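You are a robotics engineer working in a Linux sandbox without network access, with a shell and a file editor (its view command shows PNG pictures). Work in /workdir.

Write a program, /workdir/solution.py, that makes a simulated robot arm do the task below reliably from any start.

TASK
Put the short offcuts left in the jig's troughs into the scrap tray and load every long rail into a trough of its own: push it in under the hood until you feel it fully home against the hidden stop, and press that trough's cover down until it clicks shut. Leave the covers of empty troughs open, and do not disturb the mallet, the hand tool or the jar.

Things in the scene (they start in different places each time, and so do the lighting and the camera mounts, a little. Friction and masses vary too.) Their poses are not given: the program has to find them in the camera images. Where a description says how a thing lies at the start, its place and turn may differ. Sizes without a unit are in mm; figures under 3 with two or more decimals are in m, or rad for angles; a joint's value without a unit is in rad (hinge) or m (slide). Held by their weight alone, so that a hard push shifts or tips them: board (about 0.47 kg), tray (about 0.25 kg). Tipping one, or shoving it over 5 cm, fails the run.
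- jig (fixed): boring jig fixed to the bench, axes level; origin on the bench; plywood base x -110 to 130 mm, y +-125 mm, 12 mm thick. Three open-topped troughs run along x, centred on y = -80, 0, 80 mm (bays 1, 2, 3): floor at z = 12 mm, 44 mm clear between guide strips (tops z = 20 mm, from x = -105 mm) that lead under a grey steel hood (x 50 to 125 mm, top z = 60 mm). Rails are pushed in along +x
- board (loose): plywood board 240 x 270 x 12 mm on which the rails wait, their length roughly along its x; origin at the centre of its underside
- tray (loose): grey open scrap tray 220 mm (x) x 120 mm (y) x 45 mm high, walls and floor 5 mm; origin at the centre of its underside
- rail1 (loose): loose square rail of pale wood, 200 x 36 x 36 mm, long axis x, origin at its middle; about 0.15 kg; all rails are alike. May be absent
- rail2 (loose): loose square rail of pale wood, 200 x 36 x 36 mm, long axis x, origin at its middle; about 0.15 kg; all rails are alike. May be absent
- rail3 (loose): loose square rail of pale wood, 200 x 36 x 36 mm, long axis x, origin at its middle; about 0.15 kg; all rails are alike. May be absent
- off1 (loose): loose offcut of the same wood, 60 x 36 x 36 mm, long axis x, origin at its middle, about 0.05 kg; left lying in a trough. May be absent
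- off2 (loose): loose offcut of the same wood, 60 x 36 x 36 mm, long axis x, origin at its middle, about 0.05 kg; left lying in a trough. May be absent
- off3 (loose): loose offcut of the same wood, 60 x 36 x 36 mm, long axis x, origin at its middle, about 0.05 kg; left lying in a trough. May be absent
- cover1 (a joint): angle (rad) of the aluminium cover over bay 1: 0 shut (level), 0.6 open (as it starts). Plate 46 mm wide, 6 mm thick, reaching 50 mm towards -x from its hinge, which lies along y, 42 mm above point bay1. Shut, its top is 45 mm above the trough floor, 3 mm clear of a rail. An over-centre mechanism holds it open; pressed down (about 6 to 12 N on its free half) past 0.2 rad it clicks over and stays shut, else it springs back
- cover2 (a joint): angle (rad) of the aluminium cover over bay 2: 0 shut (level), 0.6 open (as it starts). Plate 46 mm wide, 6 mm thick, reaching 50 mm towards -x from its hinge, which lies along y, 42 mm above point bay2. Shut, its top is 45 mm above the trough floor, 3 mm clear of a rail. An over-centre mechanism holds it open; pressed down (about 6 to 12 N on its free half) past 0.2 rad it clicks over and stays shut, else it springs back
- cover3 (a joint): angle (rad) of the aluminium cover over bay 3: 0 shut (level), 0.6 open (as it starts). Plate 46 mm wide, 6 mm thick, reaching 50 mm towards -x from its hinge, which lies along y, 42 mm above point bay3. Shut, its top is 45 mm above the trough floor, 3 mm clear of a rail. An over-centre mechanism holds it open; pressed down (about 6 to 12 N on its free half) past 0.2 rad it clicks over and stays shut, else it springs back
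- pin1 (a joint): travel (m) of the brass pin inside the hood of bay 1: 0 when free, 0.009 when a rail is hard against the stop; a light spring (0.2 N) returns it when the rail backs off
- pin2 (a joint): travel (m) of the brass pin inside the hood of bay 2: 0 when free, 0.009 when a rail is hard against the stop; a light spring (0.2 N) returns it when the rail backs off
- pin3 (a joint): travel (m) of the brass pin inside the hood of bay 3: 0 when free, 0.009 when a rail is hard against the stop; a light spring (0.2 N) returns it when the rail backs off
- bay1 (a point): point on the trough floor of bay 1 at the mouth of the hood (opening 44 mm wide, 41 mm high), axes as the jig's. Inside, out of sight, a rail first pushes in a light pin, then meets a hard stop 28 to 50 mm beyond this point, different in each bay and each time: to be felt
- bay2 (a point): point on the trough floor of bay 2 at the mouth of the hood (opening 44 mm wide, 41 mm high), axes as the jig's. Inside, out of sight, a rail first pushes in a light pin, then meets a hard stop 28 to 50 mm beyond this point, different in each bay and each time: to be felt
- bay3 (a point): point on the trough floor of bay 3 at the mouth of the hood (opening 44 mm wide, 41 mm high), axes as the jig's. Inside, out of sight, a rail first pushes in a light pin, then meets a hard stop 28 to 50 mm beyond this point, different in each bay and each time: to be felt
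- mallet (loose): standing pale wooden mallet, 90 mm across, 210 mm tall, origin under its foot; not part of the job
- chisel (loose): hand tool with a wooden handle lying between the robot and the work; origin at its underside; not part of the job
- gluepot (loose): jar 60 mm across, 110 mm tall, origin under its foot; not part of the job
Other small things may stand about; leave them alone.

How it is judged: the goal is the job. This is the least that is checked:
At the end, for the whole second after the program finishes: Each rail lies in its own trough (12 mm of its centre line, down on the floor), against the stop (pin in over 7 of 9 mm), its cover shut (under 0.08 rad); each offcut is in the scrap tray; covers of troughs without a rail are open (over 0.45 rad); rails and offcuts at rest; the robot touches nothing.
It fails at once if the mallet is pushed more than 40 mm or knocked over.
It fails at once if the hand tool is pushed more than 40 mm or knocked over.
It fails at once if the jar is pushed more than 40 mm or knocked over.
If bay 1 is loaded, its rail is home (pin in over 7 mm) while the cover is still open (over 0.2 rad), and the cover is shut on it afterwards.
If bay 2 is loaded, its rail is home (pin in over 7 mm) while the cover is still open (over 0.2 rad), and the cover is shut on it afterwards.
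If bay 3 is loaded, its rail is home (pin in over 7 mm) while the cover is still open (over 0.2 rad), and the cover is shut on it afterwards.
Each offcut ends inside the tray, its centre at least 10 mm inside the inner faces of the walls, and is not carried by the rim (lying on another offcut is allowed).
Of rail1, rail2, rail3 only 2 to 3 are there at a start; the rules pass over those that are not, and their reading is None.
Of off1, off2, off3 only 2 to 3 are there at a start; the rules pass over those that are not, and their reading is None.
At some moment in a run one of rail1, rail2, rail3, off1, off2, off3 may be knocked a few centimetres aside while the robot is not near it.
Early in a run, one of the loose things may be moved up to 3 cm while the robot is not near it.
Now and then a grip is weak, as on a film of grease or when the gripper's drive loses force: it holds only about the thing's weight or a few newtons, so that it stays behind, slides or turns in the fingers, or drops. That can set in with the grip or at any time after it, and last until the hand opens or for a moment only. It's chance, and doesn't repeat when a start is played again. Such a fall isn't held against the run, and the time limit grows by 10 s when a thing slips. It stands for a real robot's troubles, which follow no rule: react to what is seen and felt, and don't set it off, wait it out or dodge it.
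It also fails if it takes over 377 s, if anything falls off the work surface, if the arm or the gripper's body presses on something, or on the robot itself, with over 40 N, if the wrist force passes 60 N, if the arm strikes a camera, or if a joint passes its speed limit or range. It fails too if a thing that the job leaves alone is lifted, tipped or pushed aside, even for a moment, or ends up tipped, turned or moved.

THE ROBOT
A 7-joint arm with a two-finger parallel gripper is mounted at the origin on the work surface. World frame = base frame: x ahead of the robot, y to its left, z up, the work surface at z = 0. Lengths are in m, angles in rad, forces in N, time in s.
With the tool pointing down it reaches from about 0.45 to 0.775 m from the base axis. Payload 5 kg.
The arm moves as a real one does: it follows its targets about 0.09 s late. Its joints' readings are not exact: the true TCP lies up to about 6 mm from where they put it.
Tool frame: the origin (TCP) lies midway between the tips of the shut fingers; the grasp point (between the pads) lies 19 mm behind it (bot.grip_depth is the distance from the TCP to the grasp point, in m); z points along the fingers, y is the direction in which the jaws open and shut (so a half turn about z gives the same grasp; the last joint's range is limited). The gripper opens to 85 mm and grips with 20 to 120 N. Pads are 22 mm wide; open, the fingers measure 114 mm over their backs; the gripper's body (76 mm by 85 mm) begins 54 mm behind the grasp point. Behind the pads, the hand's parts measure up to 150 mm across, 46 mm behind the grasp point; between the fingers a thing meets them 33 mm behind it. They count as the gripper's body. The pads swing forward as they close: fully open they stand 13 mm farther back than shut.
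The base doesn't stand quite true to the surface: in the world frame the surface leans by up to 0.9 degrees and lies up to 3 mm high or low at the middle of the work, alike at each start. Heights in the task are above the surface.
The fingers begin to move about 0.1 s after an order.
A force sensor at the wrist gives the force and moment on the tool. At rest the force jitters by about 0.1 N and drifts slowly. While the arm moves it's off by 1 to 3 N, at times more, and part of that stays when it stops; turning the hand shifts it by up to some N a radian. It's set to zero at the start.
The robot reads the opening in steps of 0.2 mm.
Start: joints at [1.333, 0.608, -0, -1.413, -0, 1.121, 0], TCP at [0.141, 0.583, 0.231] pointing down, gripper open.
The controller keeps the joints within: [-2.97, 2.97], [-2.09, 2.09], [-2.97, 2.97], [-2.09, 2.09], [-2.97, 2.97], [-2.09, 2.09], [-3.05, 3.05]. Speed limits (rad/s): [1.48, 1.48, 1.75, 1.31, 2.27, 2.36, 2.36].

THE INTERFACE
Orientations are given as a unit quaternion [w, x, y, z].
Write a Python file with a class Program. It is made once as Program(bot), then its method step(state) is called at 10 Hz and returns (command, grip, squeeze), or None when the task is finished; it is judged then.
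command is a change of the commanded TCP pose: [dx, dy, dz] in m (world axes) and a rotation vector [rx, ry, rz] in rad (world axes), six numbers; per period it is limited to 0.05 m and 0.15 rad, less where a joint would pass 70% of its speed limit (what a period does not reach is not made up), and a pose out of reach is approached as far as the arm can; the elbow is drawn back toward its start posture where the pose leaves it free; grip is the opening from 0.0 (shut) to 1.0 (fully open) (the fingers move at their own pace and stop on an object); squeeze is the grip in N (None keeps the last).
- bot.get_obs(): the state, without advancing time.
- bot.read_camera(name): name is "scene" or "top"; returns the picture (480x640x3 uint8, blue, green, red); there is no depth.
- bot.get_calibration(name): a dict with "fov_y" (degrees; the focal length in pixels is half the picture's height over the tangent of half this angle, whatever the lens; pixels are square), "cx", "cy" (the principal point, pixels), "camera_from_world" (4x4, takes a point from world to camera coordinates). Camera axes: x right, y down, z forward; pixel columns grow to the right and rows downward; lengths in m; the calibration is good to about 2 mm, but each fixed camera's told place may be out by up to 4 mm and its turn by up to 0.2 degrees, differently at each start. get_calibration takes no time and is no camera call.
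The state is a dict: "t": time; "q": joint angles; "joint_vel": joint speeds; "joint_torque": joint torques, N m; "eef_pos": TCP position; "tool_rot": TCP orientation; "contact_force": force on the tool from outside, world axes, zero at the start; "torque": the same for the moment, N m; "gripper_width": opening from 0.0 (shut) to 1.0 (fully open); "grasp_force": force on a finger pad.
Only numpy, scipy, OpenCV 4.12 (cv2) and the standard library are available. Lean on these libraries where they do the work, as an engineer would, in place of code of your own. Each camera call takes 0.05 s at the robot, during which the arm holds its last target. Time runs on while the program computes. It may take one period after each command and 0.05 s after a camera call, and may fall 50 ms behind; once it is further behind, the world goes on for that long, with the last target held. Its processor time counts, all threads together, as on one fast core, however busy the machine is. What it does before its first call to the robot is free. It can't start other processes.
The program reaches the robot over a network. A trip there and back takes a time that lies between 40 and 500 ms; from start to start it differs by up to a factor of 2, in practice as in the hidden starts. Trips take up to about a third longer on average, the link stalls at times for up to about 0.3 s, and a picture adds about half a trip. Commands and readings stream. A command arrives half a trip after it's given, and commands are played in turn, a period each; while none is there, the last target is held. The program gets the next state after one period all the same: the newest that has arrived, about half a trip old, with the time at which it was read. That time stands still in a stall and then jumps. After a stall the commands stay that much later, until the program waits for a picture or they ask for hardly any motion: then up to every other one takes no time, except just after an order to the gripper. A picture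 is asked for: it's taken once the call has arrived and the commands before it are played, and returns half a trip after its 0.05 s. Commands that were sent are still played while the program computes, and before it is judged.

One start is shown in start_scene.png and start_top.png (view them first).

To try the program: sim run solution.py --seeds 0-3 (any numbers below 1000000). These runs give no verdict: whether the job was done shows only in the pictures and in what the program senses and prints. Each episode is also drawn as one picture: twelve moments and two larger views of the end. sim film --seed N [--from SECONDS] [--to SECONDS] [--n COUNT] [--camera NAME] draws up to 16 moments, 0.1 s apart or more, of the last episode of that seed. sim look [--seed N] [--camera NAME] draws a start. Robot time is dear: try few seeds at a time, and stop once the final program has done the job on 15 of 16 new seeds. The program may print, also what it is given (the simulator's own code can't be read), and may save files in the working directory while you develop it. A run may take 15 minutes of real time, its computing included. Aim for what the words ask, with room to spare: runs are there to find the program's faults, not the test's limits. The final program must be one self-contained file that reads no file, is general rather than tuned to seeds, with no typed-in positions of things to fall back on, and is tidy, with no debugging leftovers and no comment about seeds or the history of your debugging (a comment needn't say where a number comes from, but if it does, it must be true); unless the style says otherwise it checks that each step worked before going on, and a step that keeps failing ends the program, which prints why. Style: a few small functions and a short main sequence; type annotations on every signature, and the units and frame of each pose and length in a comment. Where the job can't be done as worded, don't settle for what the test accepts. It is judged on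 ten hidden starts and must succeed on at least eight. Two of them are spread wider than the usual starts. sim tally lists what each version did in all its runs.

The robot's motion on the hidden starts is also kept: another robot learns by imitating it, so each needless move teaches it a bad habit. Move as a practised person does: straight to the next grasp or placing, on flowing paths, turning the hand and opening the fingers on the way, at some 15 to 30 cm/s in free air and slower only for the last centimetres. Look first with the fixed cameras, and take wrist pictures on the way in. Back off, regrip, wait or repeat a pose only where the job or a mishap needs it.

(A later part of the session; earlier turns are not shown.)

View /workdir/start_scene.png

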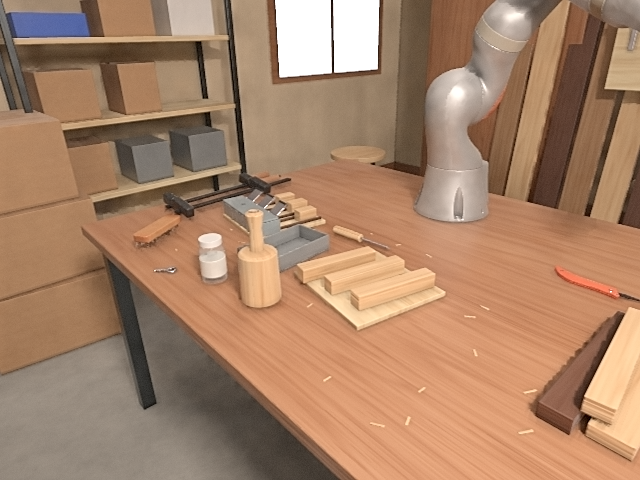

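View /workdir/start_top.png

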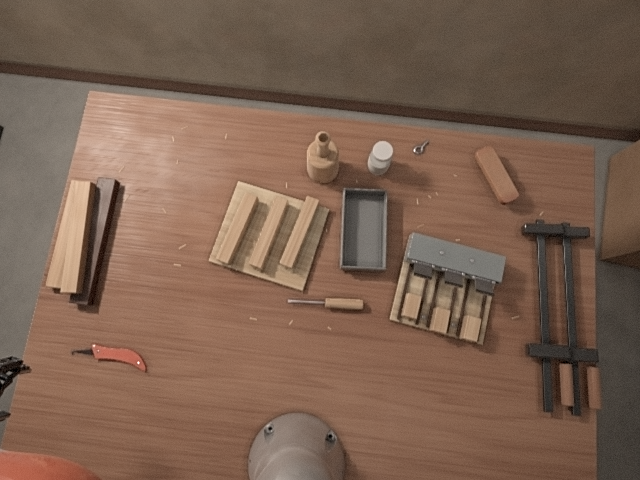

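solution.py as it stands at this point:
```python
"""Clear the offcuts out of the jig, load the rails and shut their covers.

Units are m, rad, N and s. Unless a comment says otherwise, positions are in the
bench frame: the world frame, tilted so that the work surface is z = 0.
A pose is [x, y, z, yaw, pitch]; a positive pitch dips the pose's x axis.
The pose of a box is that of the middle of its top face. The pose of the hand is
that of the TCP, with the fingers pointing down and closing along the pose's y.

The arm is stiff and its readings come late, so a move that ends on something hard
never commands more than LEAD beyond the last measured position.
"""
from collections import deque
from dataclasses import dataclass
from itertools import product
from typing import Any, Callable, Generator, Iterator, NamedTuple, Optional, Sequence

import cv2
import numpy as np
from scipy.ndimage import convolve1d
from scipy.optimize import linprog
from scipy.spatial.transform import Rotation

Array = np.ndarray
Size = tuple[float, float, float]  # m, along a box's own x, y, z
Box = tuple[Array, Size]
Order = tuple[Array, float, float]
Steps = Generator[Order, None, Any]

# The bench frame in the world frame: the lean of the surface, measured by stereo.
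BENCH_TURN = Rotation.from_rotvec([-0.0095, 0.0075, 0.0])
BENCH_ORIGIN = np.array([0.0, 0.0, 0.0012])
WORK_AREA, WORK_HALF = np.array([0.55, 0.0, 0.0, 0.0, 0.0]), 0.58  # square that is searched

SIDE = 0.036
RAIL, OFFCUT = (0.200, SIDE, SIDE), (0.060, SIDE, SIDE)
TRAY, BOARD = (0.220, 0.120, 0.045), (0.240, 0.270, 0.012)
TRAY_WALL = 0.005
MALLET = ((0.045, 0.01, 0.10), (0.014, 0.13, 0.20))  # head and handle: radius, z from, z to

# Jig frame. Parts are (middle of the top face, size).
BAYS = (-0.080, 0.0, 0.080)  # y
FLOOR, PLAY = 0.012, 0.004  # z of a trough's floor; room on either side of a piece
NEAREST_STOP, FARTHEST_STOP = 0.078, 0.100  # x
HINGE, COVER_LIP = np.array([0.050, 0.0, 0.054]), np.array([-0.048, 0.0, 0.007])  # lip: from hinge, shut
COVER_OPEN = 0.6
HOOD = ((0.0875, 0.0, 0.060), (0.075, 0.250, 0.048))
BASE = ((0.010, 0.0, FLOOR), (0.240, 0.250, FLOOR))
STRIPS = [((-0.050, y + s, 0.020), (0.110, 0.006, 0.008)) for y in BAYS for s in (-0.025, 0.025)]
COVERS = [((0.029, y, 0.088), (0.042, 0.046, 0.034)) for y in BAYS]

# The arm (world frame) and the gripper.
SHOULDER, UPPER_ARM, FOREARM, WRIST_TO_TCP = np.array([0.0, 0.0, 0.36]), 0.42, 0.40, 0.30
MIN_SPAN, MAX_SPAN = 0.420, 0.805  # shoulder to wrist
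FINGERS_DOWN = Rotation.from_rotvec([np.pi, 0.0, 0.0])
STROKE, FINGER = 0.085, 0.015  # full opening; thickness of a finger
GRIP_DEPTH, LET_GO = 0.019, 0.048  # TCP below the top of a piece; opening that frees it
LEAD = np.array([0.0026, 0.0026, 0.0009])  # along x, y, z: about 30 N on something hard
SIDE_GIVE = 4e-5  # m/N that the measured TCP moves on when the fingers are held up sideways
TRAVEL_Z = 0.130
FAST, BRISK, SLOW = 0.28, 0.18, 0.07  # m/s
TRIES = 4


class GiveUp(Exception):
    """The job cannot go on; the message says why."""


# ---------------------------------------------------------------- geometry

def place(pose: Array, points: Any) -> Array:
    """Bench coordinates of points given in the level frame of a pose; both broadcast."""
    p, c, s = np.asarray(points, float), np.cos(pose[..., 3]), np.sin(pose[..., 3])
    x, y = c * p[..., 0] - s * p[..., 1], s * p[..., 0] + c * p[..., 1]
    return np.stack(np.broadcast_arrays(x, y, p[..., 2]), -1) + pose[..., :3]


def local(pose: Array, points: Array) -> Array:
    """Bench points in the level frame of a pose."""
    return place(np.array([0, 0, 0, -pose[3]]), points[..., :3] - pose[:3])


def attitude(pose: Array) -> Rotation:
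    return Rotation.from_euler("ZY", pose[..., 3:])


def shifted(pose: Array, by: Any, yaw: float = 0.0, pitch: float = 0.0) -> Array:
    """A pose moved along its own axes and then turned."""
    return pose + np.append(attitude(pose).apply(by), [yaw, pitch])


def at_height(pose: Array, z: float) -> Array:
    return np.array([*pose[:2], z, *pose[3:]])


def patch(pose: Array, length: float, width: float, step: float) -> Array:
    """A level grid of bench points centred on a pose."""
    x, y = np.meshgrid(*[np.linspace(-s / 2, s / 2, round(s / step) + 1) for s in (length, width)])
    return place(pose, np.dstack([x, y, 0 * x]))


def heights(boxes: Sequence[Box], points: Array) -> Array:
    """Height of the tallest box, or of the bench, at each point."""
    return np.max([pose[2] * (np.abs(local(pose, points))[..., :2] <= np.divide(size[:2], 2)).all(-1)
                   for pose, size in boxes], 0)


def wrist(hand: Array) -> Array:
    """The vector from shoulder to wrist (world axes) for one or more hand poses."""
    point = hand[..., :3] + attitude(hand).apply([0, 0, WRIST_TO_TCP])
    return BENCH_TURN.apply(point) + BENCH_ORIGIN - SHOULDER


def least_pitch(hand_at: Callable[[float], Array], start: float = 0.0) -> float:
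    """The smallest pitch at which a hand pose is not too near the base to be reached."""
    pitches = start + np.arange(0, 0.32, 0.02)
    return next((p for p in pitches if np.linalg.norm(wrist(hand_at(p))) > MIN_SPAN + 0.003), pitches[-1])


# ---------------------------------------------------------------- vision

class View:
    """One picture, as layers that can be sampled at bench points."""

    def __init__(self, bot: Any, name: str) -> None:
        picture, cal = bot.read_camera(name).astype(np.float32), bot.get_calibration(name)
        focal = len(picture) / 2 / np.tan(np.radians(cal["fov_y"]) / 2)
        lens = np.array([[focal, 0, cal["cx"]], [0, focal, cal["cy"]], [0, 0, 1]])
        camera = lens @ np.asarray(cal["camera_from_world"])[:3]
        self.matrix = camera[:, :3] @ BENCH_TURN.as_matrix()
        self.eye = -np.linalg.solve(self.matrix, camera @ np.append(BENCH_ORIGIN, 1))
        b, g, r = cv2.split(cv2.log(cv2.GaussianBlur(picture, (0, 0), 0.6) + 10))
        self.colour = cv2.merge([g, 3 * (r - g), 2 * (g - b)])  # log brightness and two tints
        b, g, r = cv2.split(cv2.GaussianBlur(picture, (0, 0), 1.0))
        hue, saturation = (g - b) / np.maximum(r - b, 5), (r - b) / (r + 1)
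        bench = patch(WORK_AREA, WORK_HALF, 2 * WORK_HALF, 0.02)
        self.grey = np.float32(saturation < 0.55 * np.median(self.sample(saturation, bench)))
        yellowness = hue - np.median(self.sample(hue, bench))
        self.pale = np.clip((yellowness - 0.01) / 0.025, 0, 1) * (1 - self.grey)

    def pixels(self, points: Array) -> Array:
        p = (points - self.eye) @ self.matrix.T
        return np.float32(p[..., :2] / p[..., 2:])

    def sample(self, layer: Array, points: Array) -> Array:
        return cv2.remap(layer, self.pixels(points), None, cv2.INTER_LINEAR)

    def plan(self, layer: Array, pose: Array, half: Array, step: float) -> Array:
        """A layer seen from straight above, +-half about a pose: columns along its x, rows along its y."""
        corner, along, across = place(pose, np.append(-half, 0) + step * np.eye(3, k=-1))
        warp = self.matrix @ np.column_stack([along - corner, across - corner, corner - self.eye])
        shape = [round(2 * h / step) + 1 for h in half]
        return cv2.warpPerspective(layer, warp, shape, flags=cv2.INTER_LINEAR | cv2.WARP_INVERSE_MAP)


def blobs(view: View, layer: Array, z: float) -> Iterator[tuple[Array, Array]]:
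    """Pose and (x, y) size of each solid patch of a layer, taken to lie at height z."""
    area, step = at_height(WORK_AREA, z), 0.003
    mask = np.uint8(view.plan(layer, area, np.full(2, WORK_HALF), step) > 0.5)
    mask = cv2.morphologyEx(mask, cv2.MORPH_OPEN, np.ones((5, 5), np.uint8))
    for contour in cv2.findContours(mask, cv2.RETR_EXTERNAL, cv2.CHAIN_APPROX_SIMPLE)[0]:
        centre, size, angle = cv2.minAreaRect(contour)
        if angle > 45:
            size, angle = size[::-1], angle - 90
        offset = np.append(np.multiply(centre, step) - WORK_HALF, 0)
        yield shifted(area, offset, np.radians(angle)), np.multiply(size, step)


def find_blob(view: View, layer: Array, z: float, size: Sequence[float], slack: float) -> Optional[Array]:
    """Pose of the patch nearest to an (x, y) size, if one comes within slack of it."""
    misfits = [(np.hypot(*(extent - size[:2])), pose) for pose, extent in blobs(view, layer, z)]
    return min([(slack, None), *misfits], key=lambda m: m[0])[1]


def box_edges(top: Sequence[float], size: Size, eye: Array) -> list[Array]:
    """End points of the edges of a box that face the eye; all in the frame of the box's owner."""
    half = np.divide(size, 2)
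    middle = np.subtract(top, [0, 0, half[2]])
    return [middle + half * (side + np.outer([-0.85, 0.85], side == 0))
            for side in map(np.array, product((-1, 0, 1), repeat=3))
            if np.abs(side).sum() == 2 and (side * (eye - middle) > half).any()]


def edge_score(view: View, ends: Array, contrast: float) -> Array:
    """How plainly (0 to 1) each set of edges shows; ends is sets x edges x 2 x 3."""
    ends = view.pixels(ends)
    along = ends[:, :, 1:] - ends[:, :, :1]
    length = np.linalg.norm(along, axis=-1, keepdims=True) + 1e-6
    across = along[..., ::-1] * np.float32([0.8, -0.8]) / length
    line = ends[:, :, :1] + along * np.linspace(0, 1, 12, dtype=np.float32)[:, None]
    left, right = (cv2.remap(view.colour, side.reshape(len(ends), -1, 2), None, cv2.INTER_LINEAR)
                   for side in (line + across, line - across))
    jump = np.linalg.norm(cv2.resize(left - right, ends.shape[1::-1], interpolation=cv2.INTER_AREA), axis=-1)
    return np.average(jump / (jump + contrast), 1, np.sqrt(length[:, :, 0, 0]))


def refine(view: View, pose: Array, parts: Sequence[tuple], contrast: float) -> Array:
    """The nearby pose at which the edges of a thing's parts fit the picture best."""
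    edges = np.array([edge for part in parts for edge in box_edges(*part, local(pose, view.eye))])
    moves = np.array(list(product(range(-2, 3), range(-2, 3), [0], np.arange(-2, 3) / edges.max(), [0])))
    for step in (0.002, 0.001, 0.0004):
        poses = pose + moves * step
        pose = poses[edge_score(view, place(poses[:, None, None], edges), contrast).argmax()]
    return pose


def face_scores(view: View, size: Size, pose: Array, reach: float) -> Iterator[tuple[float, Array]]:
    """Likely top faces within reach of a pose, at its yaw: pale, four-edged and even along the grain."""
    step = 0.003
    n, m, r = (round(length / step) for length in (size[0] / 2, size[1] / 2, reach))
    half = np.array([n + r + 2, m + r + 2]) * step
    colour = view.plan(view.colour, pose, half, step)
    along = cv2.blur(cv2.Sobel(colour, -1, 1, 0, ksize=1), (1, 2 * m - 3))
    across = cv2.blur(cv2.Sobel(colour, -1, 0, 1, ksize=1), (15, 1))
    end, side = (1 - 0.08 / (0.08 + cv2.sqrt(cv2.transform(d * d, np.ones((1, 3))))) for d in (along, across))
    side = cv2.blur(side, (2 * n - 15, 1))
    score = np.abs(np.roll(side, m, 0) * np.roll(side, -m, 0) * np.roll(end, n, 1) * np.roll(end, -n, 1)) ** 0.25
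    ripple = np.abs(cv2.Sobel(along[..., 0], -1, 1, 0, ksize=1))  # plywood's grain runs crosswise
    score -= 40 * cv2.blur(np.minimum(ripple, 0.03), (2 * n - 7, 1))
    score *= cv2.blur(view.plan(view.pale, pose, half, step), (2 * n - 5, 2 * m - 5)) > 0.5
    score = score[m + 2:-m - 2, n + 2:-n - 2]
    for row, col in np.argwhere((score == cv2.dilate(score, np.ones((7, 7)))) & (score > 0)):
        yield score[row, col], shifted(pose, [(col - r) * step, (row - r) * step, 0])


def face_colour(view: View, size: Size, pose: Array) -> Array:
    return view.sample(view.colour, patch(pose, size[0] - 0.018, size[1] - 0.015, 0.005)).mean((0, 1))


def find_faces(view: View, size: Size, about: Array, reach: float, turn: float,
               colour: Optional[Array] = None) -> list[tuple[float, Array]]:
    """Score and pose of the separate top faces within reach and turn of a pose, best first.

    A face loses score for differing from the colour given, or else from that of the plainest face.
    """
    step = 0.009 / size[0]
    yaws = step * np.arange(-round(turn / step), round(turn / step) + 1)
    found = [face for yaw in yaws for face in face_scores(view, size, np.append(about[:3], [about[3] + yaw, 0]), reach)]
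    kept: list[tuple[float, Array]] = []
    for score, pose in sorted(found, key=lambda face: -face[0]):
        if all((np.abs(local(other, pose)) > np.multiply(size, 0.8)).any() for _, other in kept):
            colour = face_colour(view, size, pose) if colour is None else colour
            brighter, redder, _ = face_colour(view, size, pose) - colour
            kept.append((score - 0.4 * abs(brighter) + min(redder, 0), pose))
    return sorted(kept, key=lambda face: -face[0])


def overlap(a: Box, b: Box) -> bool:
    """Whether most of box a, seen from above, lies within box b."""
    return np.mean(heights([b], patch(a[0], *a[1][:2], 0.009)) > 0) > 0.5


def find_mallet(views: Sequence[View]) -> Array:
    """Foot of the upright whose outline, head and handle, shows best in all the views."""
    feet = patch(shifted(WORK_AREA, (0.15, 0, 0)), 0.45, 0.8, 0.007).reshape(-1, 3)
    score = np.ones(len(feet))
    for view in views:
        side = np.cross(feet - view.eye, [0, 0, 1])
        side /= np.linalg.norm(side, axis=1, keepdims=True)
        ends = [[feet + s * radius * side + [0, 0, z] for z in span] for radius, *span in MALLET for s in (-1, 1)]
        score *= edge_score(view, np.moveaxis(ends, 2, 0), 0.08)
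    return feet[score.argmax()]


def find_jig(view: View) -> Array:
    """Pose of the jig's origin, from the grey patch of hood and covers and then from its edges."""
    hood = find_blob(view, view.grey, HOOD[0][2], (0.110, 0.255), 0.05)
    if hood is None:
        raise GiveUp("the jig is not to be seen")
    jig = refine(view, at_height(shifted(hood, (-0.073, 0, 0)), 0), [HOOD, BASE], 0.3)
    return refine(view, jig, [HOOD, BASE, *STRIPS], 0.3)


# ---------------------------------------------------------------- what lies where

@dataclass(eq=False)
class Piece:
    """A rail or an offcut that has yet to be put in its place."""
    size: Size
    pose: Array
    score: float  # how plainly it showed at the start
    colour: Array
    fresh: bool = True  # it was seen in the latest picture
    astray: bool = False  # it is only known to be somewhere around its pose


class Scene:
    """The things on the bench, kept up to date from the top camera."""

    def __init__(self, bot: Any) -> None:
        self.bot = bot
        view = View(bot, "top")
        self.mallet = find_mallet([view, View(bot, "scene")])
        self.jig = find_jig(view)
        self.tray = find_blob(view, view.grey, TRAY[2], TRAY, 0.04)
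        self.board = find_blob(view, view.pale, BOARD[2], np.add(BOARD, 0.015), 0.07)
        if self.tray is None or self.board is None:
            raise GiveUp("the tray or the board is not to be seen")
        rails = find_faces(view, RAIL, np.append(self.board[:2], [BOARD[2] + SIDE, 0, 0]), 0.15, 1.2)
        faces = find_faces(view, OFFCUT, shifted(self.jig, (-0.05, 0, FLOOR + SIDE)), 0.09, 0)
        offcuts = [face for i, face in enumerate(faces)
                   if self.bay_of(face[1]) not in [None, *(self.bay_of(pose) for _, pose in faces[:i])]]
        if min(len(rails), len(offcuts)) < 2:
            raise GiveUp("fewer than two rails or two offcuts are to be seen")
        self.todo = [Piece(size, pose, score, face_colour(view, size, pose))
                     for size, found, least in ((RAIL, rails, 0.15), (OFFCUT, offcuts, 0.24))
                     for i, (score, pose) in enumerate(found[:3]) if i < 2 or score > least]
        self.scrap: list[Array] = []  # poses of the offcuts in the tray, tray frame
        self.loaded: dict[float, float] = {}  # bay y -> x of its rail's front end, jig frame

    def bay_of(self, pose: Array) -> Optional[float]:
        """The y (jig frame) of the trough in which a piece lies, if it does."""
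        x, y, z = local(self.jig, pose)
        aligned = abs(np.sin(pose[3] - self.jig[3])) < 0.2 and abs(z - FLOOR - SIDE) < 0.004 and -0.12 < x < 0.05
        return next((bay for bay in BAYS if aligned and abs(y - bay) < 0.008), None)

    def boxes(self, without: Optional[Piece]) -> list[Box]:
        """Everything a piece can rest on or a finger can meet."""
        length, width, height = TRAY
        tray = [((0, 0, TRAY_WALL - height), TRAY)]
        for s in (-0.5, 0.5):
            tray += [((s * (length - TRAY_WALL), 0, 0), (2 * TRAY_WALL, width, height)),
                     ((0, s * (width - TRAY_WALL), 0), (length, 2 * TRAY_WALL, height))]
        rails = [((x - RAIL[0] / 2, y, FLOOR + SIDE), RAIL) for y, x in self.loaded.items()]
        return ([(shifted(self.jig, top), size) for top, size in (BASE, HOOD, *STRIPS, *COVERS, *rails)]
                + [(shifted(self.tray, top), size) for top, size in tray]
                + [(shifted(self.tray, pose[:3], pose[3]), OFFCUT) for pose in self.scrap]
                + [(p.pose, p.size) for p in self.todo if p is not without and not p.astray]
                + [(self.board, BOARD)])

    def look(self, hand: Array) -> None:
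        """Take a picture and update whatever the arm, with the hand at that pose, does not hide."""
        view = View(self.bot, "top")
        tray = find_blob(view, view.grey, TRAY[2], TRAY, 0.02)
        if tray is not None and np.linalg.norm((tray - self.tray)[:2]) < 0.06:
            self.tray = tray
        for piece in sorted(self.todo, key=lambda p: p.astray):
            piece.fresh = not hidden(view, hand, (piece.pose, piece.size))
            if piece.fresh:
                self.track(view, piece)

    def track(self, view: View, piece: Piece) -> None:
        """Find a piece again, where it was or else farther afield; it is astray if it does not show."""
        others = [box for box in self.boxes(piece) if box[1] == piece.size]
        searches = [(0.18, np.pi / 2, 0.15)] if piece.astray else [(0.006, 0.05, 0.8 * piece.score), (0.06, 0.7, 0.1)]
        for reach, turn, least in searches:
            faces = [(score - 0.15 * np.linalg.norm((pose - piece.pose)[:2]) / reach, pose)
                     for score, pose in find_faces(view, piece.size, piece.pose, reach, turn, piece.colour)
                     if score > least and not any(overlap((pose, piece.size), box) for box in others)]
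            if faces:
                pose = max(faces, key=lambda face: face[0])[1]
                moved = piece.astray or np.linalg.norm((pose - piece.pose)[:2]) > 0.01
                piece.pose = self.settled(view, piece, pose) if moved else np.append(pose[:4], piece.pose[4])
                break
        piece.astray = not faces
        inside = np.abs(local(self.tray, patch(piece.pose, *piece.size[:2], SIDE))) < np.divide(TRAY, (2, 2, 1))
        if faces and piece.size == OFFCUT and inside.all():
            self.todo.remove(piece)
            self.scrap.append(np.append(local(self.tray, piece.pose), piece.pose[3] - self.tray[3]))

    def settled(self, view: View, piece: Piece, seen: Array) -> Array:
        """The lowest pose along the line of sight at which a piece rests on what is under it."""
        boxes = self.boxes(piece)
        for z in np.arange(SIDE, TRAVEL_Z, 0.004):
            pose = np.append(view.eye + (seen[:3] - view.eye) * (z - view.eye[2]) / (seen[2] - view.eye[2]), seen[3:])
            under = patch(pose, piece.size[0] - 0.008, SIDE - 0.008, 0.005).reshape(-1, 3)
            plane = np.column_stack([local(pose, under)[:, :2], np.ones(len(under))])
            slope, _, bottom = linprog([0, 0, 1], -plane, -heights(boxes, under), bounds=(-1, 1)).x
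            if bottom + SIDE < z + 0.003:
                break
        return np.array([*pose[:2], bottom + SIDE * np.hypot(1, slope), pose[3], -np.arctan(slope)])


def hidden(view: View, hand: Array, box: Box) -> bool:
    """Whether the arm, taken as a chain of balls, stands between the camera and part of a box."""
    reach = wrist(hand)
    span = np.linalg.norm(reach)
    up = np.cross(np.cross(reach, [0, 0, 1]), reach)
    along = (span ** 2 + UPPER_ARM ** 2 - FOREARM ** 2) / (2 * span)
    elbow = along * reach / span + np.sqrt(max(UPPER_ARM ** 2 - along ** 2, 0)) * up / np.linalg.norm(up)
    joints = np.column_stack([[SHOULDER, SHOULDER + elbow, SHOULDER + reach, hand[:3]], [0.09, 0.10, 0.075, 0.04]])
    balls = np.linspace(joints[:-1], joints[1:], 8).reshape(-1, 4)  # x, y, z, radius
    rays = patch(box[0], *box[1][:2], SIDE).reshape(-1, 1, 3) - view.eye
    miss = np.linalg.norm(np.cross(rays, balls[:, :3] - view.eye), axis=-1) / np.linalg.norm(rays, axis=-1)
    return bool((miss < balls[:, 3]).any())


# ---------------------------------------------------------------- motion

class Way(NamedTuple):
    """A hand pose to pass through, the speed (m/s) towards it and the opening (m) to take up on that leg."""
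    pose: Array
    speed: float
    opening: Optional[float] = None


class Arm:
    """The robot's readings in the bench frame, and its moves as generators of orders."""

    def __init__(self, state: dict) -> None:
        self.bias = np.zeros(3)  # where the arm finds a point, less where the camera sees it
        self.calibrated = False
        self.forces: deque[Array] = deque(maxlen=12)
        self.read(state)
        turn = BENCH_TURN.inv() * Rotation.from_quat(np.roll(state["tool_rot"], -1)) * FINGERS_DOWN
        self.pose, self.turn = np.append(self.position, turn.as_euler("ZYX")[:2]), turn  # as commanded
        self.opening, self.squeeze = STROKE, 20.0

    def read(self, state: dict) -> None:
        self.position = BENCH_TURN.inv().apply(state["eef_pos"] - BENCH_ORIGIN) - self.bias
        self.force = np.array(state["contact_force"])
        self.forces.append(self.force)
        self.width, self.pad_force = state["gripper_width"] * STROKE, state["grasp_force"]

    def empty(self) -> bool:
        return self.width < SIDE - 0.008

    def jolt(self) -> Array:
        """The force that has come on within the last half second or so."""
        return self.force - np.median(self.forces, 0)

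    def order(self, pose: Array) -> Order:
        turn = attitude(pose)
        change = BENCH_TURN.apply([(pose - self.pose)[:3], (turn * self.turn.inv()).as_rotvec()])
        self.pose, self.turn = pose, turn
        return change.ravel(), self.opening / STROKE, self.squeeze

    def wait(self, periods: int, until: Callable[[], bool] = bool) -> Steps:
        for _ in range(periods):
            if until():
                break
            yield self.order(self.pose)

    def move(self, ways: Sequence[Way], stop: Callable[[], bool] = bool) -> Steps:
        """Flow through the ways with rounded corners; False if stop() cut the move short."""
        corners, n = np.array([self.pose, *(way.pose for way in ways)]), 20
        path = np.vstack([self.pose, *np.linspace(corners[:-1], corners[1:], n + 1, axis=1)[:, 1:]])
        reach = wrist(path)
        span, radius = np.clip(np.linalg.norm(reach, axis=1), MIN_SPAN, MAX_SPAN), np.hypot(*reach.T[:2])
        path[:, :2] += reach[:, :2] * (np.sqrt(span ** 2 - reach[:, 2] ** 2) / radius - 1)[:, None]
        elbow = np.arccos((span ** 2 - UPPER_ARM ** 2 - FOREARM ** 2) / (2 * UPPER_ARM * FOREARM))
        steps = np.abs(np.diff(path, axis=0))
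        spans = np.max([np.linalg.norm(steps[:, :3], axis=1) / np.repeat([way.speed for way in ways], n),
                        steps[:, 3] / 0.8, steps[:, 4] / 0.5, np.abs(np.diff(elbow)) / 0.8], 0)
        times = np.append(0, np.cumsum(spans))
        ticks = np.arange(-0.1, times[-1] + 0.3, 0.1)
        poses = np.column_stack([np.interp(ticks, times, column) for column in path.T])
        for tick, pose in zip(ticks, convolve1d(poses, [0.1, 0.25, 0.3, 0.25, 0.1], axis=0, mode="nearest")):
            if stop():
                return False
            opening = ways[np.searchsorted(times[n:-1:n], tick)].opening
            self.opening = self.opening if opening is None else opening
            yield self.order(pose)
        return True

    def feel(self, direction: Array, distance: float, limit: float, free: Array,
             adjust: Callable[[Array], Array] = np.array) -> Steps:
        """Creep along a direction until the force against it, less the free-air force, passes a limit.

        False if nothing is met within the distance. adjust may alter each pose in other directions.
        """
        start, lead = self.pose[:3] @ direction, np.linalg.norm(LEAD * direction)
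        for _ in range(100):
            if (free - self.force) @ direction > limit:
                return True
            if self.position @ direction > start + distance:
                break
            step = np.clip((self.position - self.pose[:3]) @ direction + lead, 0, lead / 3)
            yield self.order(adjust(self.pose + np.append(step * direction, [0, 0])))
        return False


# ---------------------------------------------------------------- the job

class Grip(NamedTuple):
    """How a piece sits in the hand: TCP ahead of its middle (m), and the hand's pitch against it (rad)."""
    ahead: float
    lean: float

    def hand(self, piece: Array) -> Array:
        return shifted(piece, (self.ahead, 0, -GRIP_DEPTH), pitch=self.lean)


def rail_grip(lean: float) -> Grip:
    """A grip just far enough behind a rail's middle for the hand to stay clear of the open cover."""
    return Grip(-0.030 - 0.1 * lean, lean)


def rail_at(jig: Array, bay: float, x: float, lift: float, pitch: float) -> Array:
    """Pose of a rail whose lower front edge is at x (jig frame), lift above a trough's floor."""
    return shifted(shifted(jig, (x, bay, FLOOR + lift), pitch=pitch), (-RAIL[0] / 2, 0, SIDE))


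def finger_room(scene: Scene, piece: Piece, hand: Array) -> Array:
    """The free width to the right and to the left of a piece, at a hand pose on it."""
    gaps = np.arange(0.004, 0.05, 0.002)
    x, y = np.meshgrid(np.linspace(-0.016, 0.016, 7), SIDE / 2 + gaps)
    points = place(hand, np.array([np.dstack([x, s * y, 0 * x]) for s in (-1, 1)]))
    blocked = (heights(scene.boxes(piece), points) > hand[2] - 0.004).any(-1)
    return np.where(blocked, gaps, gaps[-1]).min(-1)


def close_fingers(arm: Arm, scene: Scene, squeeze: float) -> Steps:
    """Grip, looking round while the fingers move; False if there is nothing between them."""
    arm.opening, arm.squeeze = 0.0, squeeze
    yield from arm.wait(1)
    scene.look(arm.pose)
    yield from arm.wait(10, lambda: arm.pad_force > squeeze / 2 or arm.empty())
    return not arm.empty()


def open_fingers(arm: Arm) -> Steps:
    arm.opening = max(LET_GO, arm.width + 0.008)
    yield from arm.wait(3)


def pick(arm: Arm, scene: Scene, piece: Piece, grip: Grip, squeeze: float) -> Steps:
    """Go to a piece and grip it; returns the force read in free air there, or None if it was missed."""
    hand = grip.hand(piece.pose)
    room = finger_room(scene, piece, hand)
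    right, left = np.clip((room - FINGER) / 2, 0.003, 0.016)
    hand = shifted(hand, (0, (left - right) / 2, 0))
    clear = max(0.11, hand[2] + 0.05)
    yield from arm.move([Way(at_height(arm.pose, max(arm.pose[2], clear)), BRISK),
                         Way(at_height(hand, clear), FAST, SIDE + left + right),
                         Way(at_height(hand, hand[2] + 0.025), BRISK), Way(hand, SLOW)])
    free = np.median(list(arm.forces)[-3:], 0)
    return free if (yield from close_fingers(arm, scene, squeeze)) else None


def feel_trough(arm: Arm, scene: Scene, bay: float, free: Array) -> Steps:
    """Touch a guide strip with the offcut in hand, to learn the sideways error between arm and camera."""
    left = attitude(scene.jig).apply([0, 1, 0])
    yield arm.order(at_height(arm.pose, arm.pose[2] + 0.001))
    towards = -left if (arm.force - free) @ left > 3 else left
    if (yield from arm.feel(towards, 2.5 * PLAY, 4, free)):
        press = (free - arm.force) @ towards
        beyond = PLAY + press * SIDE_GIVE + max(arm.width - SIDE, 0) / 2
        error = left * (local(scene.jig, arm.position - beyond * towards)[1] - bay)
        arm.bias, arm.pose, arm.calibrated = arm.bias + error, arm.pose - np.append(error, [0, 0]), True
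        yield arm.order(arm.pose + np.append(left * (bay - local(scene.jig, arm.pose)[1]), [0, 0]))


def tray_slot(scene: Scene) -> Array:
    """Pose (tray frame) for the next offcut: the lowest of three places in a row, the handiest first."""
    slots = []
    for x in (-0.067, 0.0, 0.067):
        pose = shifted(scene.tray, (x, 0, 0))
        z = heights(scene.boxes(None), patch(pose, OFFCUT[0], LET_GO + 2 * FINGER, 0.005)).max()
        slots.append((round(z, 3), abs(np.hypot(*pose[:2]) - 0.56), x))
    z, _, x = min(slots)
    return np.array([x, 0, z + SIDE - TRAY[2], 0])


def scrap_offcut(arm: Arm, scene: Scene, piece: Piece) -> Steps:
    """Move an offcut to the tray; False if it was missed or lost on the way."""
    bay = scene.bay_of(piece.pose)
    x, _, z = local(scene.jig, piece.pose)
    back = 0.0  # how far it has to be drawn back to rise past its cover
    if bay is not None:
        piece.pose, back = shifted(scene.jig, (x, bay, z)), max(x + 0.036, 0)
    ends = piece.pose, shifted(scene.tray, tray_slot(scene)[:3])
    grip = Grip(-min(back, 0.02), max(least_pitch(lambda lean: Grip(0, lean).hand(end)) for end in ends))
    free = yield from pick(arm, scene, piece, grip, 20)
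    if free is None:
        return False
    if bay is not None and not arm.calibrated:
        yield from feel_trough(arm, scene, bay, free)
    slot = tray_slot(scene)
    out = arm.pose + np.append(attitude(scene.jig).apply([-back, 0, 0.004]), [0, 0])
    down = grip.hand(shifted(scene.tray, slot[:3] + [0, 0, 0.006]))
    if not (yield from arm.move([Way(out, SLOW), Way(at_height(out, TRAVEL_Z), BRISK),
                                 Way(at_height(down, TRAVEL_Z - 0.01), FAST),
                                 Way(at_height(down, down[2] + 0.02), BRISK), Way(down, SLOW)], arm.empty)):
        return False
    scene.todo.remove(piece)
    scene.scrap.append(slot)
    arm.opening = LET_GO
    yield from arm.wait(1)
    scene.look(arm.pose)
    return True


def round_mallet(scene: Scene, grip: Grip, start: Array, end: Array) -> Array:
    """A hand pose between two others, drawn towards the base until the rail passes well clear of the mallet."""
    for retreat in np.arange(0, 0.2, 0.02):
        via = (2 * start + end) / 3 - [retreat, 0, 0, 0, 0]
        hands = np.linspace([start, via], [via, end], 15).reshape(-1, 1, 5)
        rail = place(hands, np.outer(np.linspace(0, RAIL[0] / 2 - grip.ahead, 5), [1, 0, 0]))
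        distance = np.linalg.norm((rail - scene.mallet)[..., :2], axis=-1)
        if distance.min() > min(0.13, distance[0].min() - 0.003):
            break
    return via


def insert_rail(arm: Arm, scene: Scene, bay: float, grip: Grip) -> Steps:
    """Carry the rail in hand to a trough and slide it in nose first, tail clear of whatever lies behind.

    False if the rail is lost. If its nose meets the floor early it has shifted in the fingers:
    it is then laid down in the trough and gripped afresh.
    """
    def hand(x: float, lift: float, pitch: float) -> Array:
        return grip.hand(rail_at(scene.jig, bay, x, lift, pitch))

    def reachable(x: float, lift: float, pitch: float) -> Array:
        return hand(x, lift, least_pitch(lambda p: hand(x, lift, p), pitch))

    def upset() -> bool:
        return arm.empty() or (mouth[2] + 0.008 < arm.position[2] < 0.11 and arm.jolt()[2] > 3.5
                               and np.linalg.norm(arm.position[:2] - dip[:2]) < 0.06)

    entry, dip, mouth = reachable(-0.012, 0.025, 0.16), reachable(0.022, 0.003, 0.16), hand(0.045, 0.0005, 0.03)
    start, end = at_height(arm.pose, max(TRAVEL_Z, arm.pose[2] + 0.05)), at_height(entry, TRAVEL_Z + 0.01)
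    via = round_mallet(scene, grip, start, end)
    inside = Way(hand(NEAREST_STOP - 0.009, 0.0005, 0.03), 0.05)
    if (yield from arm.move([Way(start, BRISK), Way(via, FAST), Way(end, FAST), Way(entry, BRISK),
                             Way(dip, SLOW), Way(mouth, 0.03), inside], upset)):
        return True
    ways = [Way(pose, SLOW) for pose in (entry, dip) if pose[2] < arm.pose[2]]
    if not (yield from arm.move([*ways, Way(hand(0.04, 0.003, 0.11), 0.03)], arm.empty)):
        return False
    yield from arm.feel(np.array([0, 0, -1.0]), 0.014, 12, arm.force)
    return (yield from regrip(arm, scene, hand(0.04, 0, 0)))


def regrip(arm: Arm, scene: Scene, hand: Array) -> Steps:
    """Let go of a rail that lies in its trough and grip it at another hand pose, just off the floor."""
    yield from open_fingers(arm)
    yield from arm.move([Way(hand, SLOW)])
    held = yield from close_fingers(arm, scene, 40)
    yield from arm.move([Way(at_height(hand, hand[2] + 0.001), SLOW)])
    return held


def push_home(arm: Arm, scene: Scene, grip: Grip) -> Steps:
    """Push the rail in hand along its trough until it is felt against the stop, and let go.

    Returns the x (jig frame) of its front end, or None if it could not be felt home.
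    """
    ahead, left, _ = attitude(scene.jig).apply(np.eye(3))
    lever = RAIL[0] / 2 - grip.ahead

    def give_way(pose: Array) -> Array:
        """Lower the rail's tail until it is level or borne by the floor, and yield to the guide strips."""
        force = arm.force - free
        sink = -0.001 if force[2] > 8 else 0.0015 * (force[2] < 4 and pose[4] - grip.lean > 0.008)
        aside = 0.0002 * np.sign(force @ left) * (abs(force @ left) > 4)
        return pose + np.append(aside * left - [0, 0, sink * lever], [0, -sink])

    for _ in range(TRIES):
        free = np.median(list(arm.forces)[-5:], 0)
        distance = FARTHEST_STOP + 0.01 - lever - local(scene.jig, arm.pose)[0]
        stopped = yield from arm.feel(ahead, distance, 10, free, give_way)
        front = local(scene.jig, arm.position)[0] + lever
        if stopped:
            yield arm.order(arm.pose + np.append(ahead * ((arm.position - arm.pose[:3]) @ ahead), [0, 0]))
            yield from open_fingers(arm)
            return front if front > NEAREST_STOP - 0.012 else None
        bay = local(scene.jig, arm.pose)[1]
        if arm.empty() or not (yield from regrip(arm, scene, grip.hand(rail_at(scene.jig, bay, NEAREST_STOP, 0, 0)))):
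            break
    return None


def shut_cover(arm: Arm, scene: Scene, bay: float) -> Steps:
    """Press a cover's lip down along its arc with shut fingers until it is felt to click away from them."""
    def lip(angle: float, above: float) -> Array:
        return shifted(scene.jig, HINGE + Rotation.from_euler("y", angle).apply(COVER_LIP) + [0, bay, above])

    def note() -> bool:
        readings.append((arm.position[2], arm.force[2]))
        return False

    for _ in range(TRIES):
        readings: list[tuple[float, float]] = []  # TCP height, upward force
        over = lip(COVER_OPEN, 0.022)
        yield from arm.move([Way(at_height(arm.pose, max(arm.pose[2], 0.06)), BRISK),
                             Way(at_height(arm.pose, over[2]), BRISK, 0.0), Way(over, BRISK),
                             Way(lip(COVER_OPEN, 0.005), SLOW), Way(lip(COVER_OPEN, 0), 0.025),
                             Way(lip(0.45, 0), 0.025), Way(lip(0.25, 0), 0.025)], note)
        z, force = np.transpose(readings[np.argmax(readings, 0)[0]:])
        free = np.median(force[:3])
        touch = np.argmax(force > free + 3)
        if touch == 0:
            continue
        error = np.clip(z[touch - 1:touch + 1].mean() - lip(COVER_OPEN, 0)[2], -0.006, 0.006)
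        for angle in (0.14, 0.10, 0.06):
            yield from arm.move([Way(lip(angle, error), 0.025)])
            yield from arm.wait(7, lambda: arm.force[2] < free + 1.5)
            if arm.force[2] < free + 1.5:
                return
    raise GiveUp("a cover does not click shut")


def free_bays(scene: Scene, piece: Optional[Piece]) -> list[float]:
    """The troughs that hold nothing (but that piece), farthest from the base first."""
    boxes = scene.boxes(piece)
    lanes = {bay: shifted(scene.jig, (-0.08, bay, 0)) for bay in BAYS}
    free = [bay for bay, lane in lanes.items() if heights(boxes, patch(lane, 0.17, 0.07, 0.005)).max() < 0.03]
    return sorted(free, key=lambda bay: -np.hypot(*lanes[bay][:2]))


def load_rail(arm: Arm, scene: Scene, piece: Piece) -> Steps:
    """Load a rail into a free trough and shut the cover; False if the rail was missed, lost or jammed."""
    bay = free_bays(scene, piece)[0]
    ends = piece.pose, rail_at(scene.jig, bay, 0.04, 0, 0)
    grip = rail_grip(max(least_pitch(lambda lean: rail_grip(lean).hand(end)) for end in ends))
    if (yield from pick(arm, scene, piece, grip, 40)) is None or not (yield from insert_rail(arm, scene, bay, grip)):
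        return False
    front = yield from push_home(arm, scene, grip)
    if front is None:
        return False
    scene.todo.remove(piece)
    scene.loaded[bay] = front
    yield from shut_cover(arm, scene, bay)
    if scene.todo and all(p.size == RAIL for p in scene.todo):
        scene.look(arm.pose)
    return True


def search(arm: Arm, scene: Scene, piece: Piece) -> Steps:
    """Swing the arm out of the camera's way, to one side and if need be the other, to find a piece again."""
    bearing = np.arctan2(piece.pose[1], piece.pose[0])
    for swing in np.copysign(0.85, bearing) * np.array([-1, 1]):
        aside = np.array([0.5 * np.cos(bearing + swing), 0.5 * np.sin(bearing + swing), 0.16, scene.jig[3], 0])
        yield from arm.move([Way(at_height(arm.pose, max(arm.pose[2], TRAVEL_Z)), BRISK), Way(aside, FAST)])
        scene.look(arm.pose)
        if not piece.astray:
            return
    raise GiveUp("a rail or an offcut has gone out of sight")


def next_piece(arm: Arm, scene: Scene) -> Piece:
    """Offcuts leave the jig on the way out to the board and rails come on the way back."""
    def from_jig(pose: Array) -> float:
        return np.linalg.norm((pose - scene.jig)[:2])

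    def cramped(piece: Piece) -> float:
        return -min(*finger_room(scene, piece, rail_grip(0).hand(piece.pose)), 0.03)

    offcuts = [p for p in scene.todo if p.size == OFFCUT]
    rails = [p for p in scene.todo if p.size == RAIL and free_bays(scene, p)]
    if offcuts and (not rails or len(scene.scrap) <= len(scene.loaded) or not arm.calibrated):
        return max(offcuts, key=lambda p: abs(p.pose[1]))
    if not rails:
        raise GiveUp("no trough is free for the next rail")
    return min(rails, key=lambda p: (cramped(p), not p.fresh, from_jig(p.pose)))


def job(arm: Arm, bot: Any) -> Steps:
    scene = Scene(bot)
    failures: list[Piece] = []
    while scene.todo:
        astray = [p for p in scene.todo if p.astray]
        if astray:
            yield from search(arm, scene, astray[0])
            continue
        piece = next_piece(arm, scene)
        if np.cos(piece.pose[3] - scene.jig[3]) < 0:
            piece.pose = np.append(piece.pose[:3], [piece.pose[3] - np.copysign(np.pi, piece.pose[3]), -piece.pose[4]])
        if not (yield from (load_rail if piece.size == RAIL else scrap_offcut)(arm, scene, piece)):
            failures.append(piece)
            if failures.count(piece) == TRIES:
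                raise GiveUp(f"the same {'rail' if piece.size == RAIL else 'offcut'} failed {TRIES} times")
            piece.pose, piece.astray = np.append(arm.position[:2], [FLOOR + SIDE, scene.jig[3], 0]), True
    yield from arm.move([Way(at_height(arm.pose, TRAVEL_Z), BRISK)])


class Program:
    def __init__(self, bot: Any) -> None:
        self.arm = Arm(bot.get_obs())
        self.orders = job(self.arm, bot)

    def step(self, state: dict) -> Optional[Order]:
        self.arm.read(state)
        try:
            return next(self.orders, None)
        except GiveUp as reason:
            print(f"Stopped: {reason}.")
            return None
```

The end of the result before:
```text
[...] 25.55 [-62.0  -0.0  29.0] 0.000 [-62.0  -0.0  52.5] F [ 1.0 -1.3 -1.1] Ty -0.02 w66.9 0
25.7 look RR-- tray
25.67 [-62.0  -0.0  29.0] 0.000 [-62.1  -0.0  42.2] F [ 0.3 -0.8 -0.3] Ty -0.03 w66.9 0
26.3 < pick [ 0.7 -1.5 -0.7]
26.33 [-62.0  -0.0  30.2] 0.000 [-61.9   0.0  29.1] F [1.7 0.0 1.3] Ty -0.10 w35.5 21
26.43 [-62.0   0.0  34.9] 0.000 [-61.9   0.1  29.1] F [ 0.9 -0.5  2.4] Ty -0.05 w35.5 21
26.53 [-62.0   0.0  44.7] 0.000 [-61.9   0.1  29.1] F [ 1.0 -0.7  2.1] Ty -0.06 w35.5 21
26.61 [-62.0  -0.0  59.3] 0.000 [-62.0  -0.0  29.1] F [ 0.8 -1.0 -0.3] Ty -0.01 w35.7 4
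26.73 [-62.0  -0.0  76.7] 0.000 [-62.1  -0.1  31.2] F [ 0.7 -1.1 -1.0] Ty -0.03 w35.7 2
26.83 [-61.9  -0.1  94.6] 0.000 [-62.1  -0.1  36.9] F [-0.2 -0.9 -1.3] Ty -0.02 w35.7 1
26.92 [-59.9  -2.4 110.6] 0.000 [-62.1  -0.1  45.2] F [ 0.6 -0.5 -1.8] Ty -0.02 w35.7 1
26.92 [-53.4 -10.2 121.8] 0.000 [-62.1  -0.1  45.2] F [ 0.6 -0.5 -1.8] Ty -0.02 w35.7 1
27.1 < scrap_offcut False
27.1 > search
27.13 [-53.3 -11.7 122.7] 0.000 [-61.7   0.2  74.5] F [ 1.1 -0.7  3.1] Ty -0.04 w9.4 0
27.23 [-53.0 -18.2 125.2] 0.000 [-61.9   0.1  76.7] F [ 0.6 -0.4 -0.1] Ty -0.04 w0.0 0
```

```bash
cd /workdir; python3 - <<'E'
s=open('solution.py').read()
s=s.replace("(0.14, 0.10, 0.06)","(0.10, 0.06)").replace("-0.006, 0.006)","-0.008, 0.008)").replace("range(100)","range(200)")
s=s.replace("[0.09, 0.10, 0.075, 0.04]","[0.09, 0.105, 0.09, 0.05]").replace("piece.size[0] - 0.008, SIDE - 0.008","piece.size[0] - 0.014, SIDE - 0.014").replace("step = 0.009 / size[0]","step = min(0.009 / size[0], 0.1)")
s=s.replace("[0.0026, 0.0026, 0.0009]","[0.0032, 0.0024, 0.0009]")
open('solution.py','w').write(s)
E
cat > ends.py <<'E'
import sys,glob,cv2,numpy as np,os
O=[]
for s in sys.argv[1:]:
    im=cv2.imread(max(glob.glob(f'pics/film_*_{s}.png'),key=os.path.getmtime))[675:]
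    o=np.hstack([im[90:340,110:510],im[140:390,700:1130]]);cv2.putText(o,s,(5,25),0,.9,(0,255,255),2);O.append(o)
if len(O)%2:O.append(O[0]*0)
cv2.imwrite('a.png',np.vstack([np.hstack(O[i:i+2]) for i in range(0,len(O),2)]))
E
time python3 dev.py 1-6; python3 ends.py 1 2 3 4 5 6
```

View /workdir/a.png

```text

seed 1: ran (45.64 s, 0.16 s of it while the program computed)
  peaks : {'wrist_N': 42.2, 'joint_speed': 0.59}
      5.6 < feel_trough None bias [ 1.2 -8.7  0. ]
      21.1 < push_home 91.5
      40.2 < push_home 81.3
seed 2: ran (49.8 s, 0.37 s of it while the program computed)
  peaks : {'wrist_N': 28.01, 'joint_speed': 0.6}
      3.8 MOVED O[430.  220.1  48.   -7.3   0. ] [0. 0. 0. 0. 0.] astray False True
      5.1 < feel_trough None bias [-0.3 -2.1  0. ]
      8.3 MOVED O[430.  220.1  48.   -7.3   0. ] [0. 0. 0. 0. 0.] astray True True
      8.3 > search
      10.6 MOVED O[433.  219.7  48.   -7.3   0. ] [ 3.  -0.4  0.   0.   0. ] astray True False
      23.2 < push_home 93.3
      34.7 MOVED tray [-4.2 -0.5  0.  -1.2  0. ]
      44.6 < push_home 93.6
seed 3: ran (65.61 s, 0.28 s of it while the program computed)
  peaks : {'wrist_N': 26.4, 'joint_speed': 0.55}
      6.8 < feel_trough None bias [-0.1  1.9  0. ]
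      12.9 MOVED R[481.5 263.9  48.    7.7   0. ] [0. 0. 0. 0. 0.] astray False True
      22.9 < push_home 87.2
      25.9 > search
      27.1 MOVED R[481.5 263.9  48.    5.2   0. ] [ 0.   0.   0.  -2.6  0. ] astray True False
      45.5 < push_home 91.9
      60.3 < push_home 91.5
seed 4: ran (74.78 s, 0.28 s of it while the program computed)
  peaks : {'wrist_N': 31.67, 'joint_speed': 0.57}
      3.8 MOVED tray [16.4 -8.7  0.  -1.8  0. ]
      5.8 < feel_trough None bias [0.3 2.2 0. ]
      13.7 < insert_rail False
      13.7 < load_rail False
      13.7 > search
      15.7 MOVED R[ 424.8 -368.4   48.   -27.4    0. ] [ 29.4  -8.5   0.  -20.5   0. ] astray True False
      29.0 < push_home 94.5
      52.9 < push_home 96.1
      69.3 < push_home 91.3
seed 5: ran (58.84 s, 0.2 s of it while the program computed)
  peaks : {'wrist_N': 26.91, 'joint_speed': 0.6}
      6.8 < feel_trough None bias [-0.1 -1.5  0. ]
      12.7 MOVED O[ 384.9 -193.2   48.   -15.1    0. ] [ -0.8  -2.9   0.  -11.4   0. ] astray False False
      23.6 < push_home 99.7
      37.0 < insert_rail False
      37.0 < load_rail False
      37.0 > search
      39.4 MOVED R[610.8 349.3  48.    4.1   0. ] [29.7  5.1  0.   7.7  0. ] astray True False
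      53.5 < push_home 96.3
seed 6: ran (89.9 s, 0.43 s of it while the program computed)
  peaks : {'wrist_N': 34.32, 'joint_speed': 0.55}
seed 1 drawn, picture: /workdir/pics/film_36_1.png
seed 2 drawn, picture: /workdir/pics/film_36_2.png
seed 3 drawn, picture: /workdir/pics/film_36_3.png
seed 4 drawn, picture: /workdir/pics/film_36_4.png
seed 5 drawn, picture: /workdir/pics/film_36_5.png
seed 6 drawn, picture: /workdir/pics/film_36_6.png
6 run
      3.7 MOVED O[477.3 236.8  48.  -13.3   0. ] [ -3.6  -2.2   0.  -11.4   0. ] astray False False
      5.3 < feel_trough None bias [0.  0.3 0. ]
      23.5 < push_home 99.3
      28.4 MOVED R[ 459.2 -328.6   48.   -25.8    0. ] [15.3 59.2  0.  -5.1  0. ] astray False False
      49.2 > regrip
      50.3 MOVED R[ 461.5 -323.1   48.   -23.2    0. ] [0. 0. 0. 0. 0.] astray False True
      50.3 MOVED O[484.2 154.9  48.   -1.9   0. ] [0. 0. 0. 0. 0.] astray False True
      59.9 < push_home 94.4
      62.8 > search
      65.3 MOVED O[484.2 154.9  48.   -7.6   0. ] [ 0.   0.   0.  -5.7  0. ] astray True False
      84.6 < push_home 99.2

real	2m55.097s
user	0m0.507s
sys	0m0.069s
```

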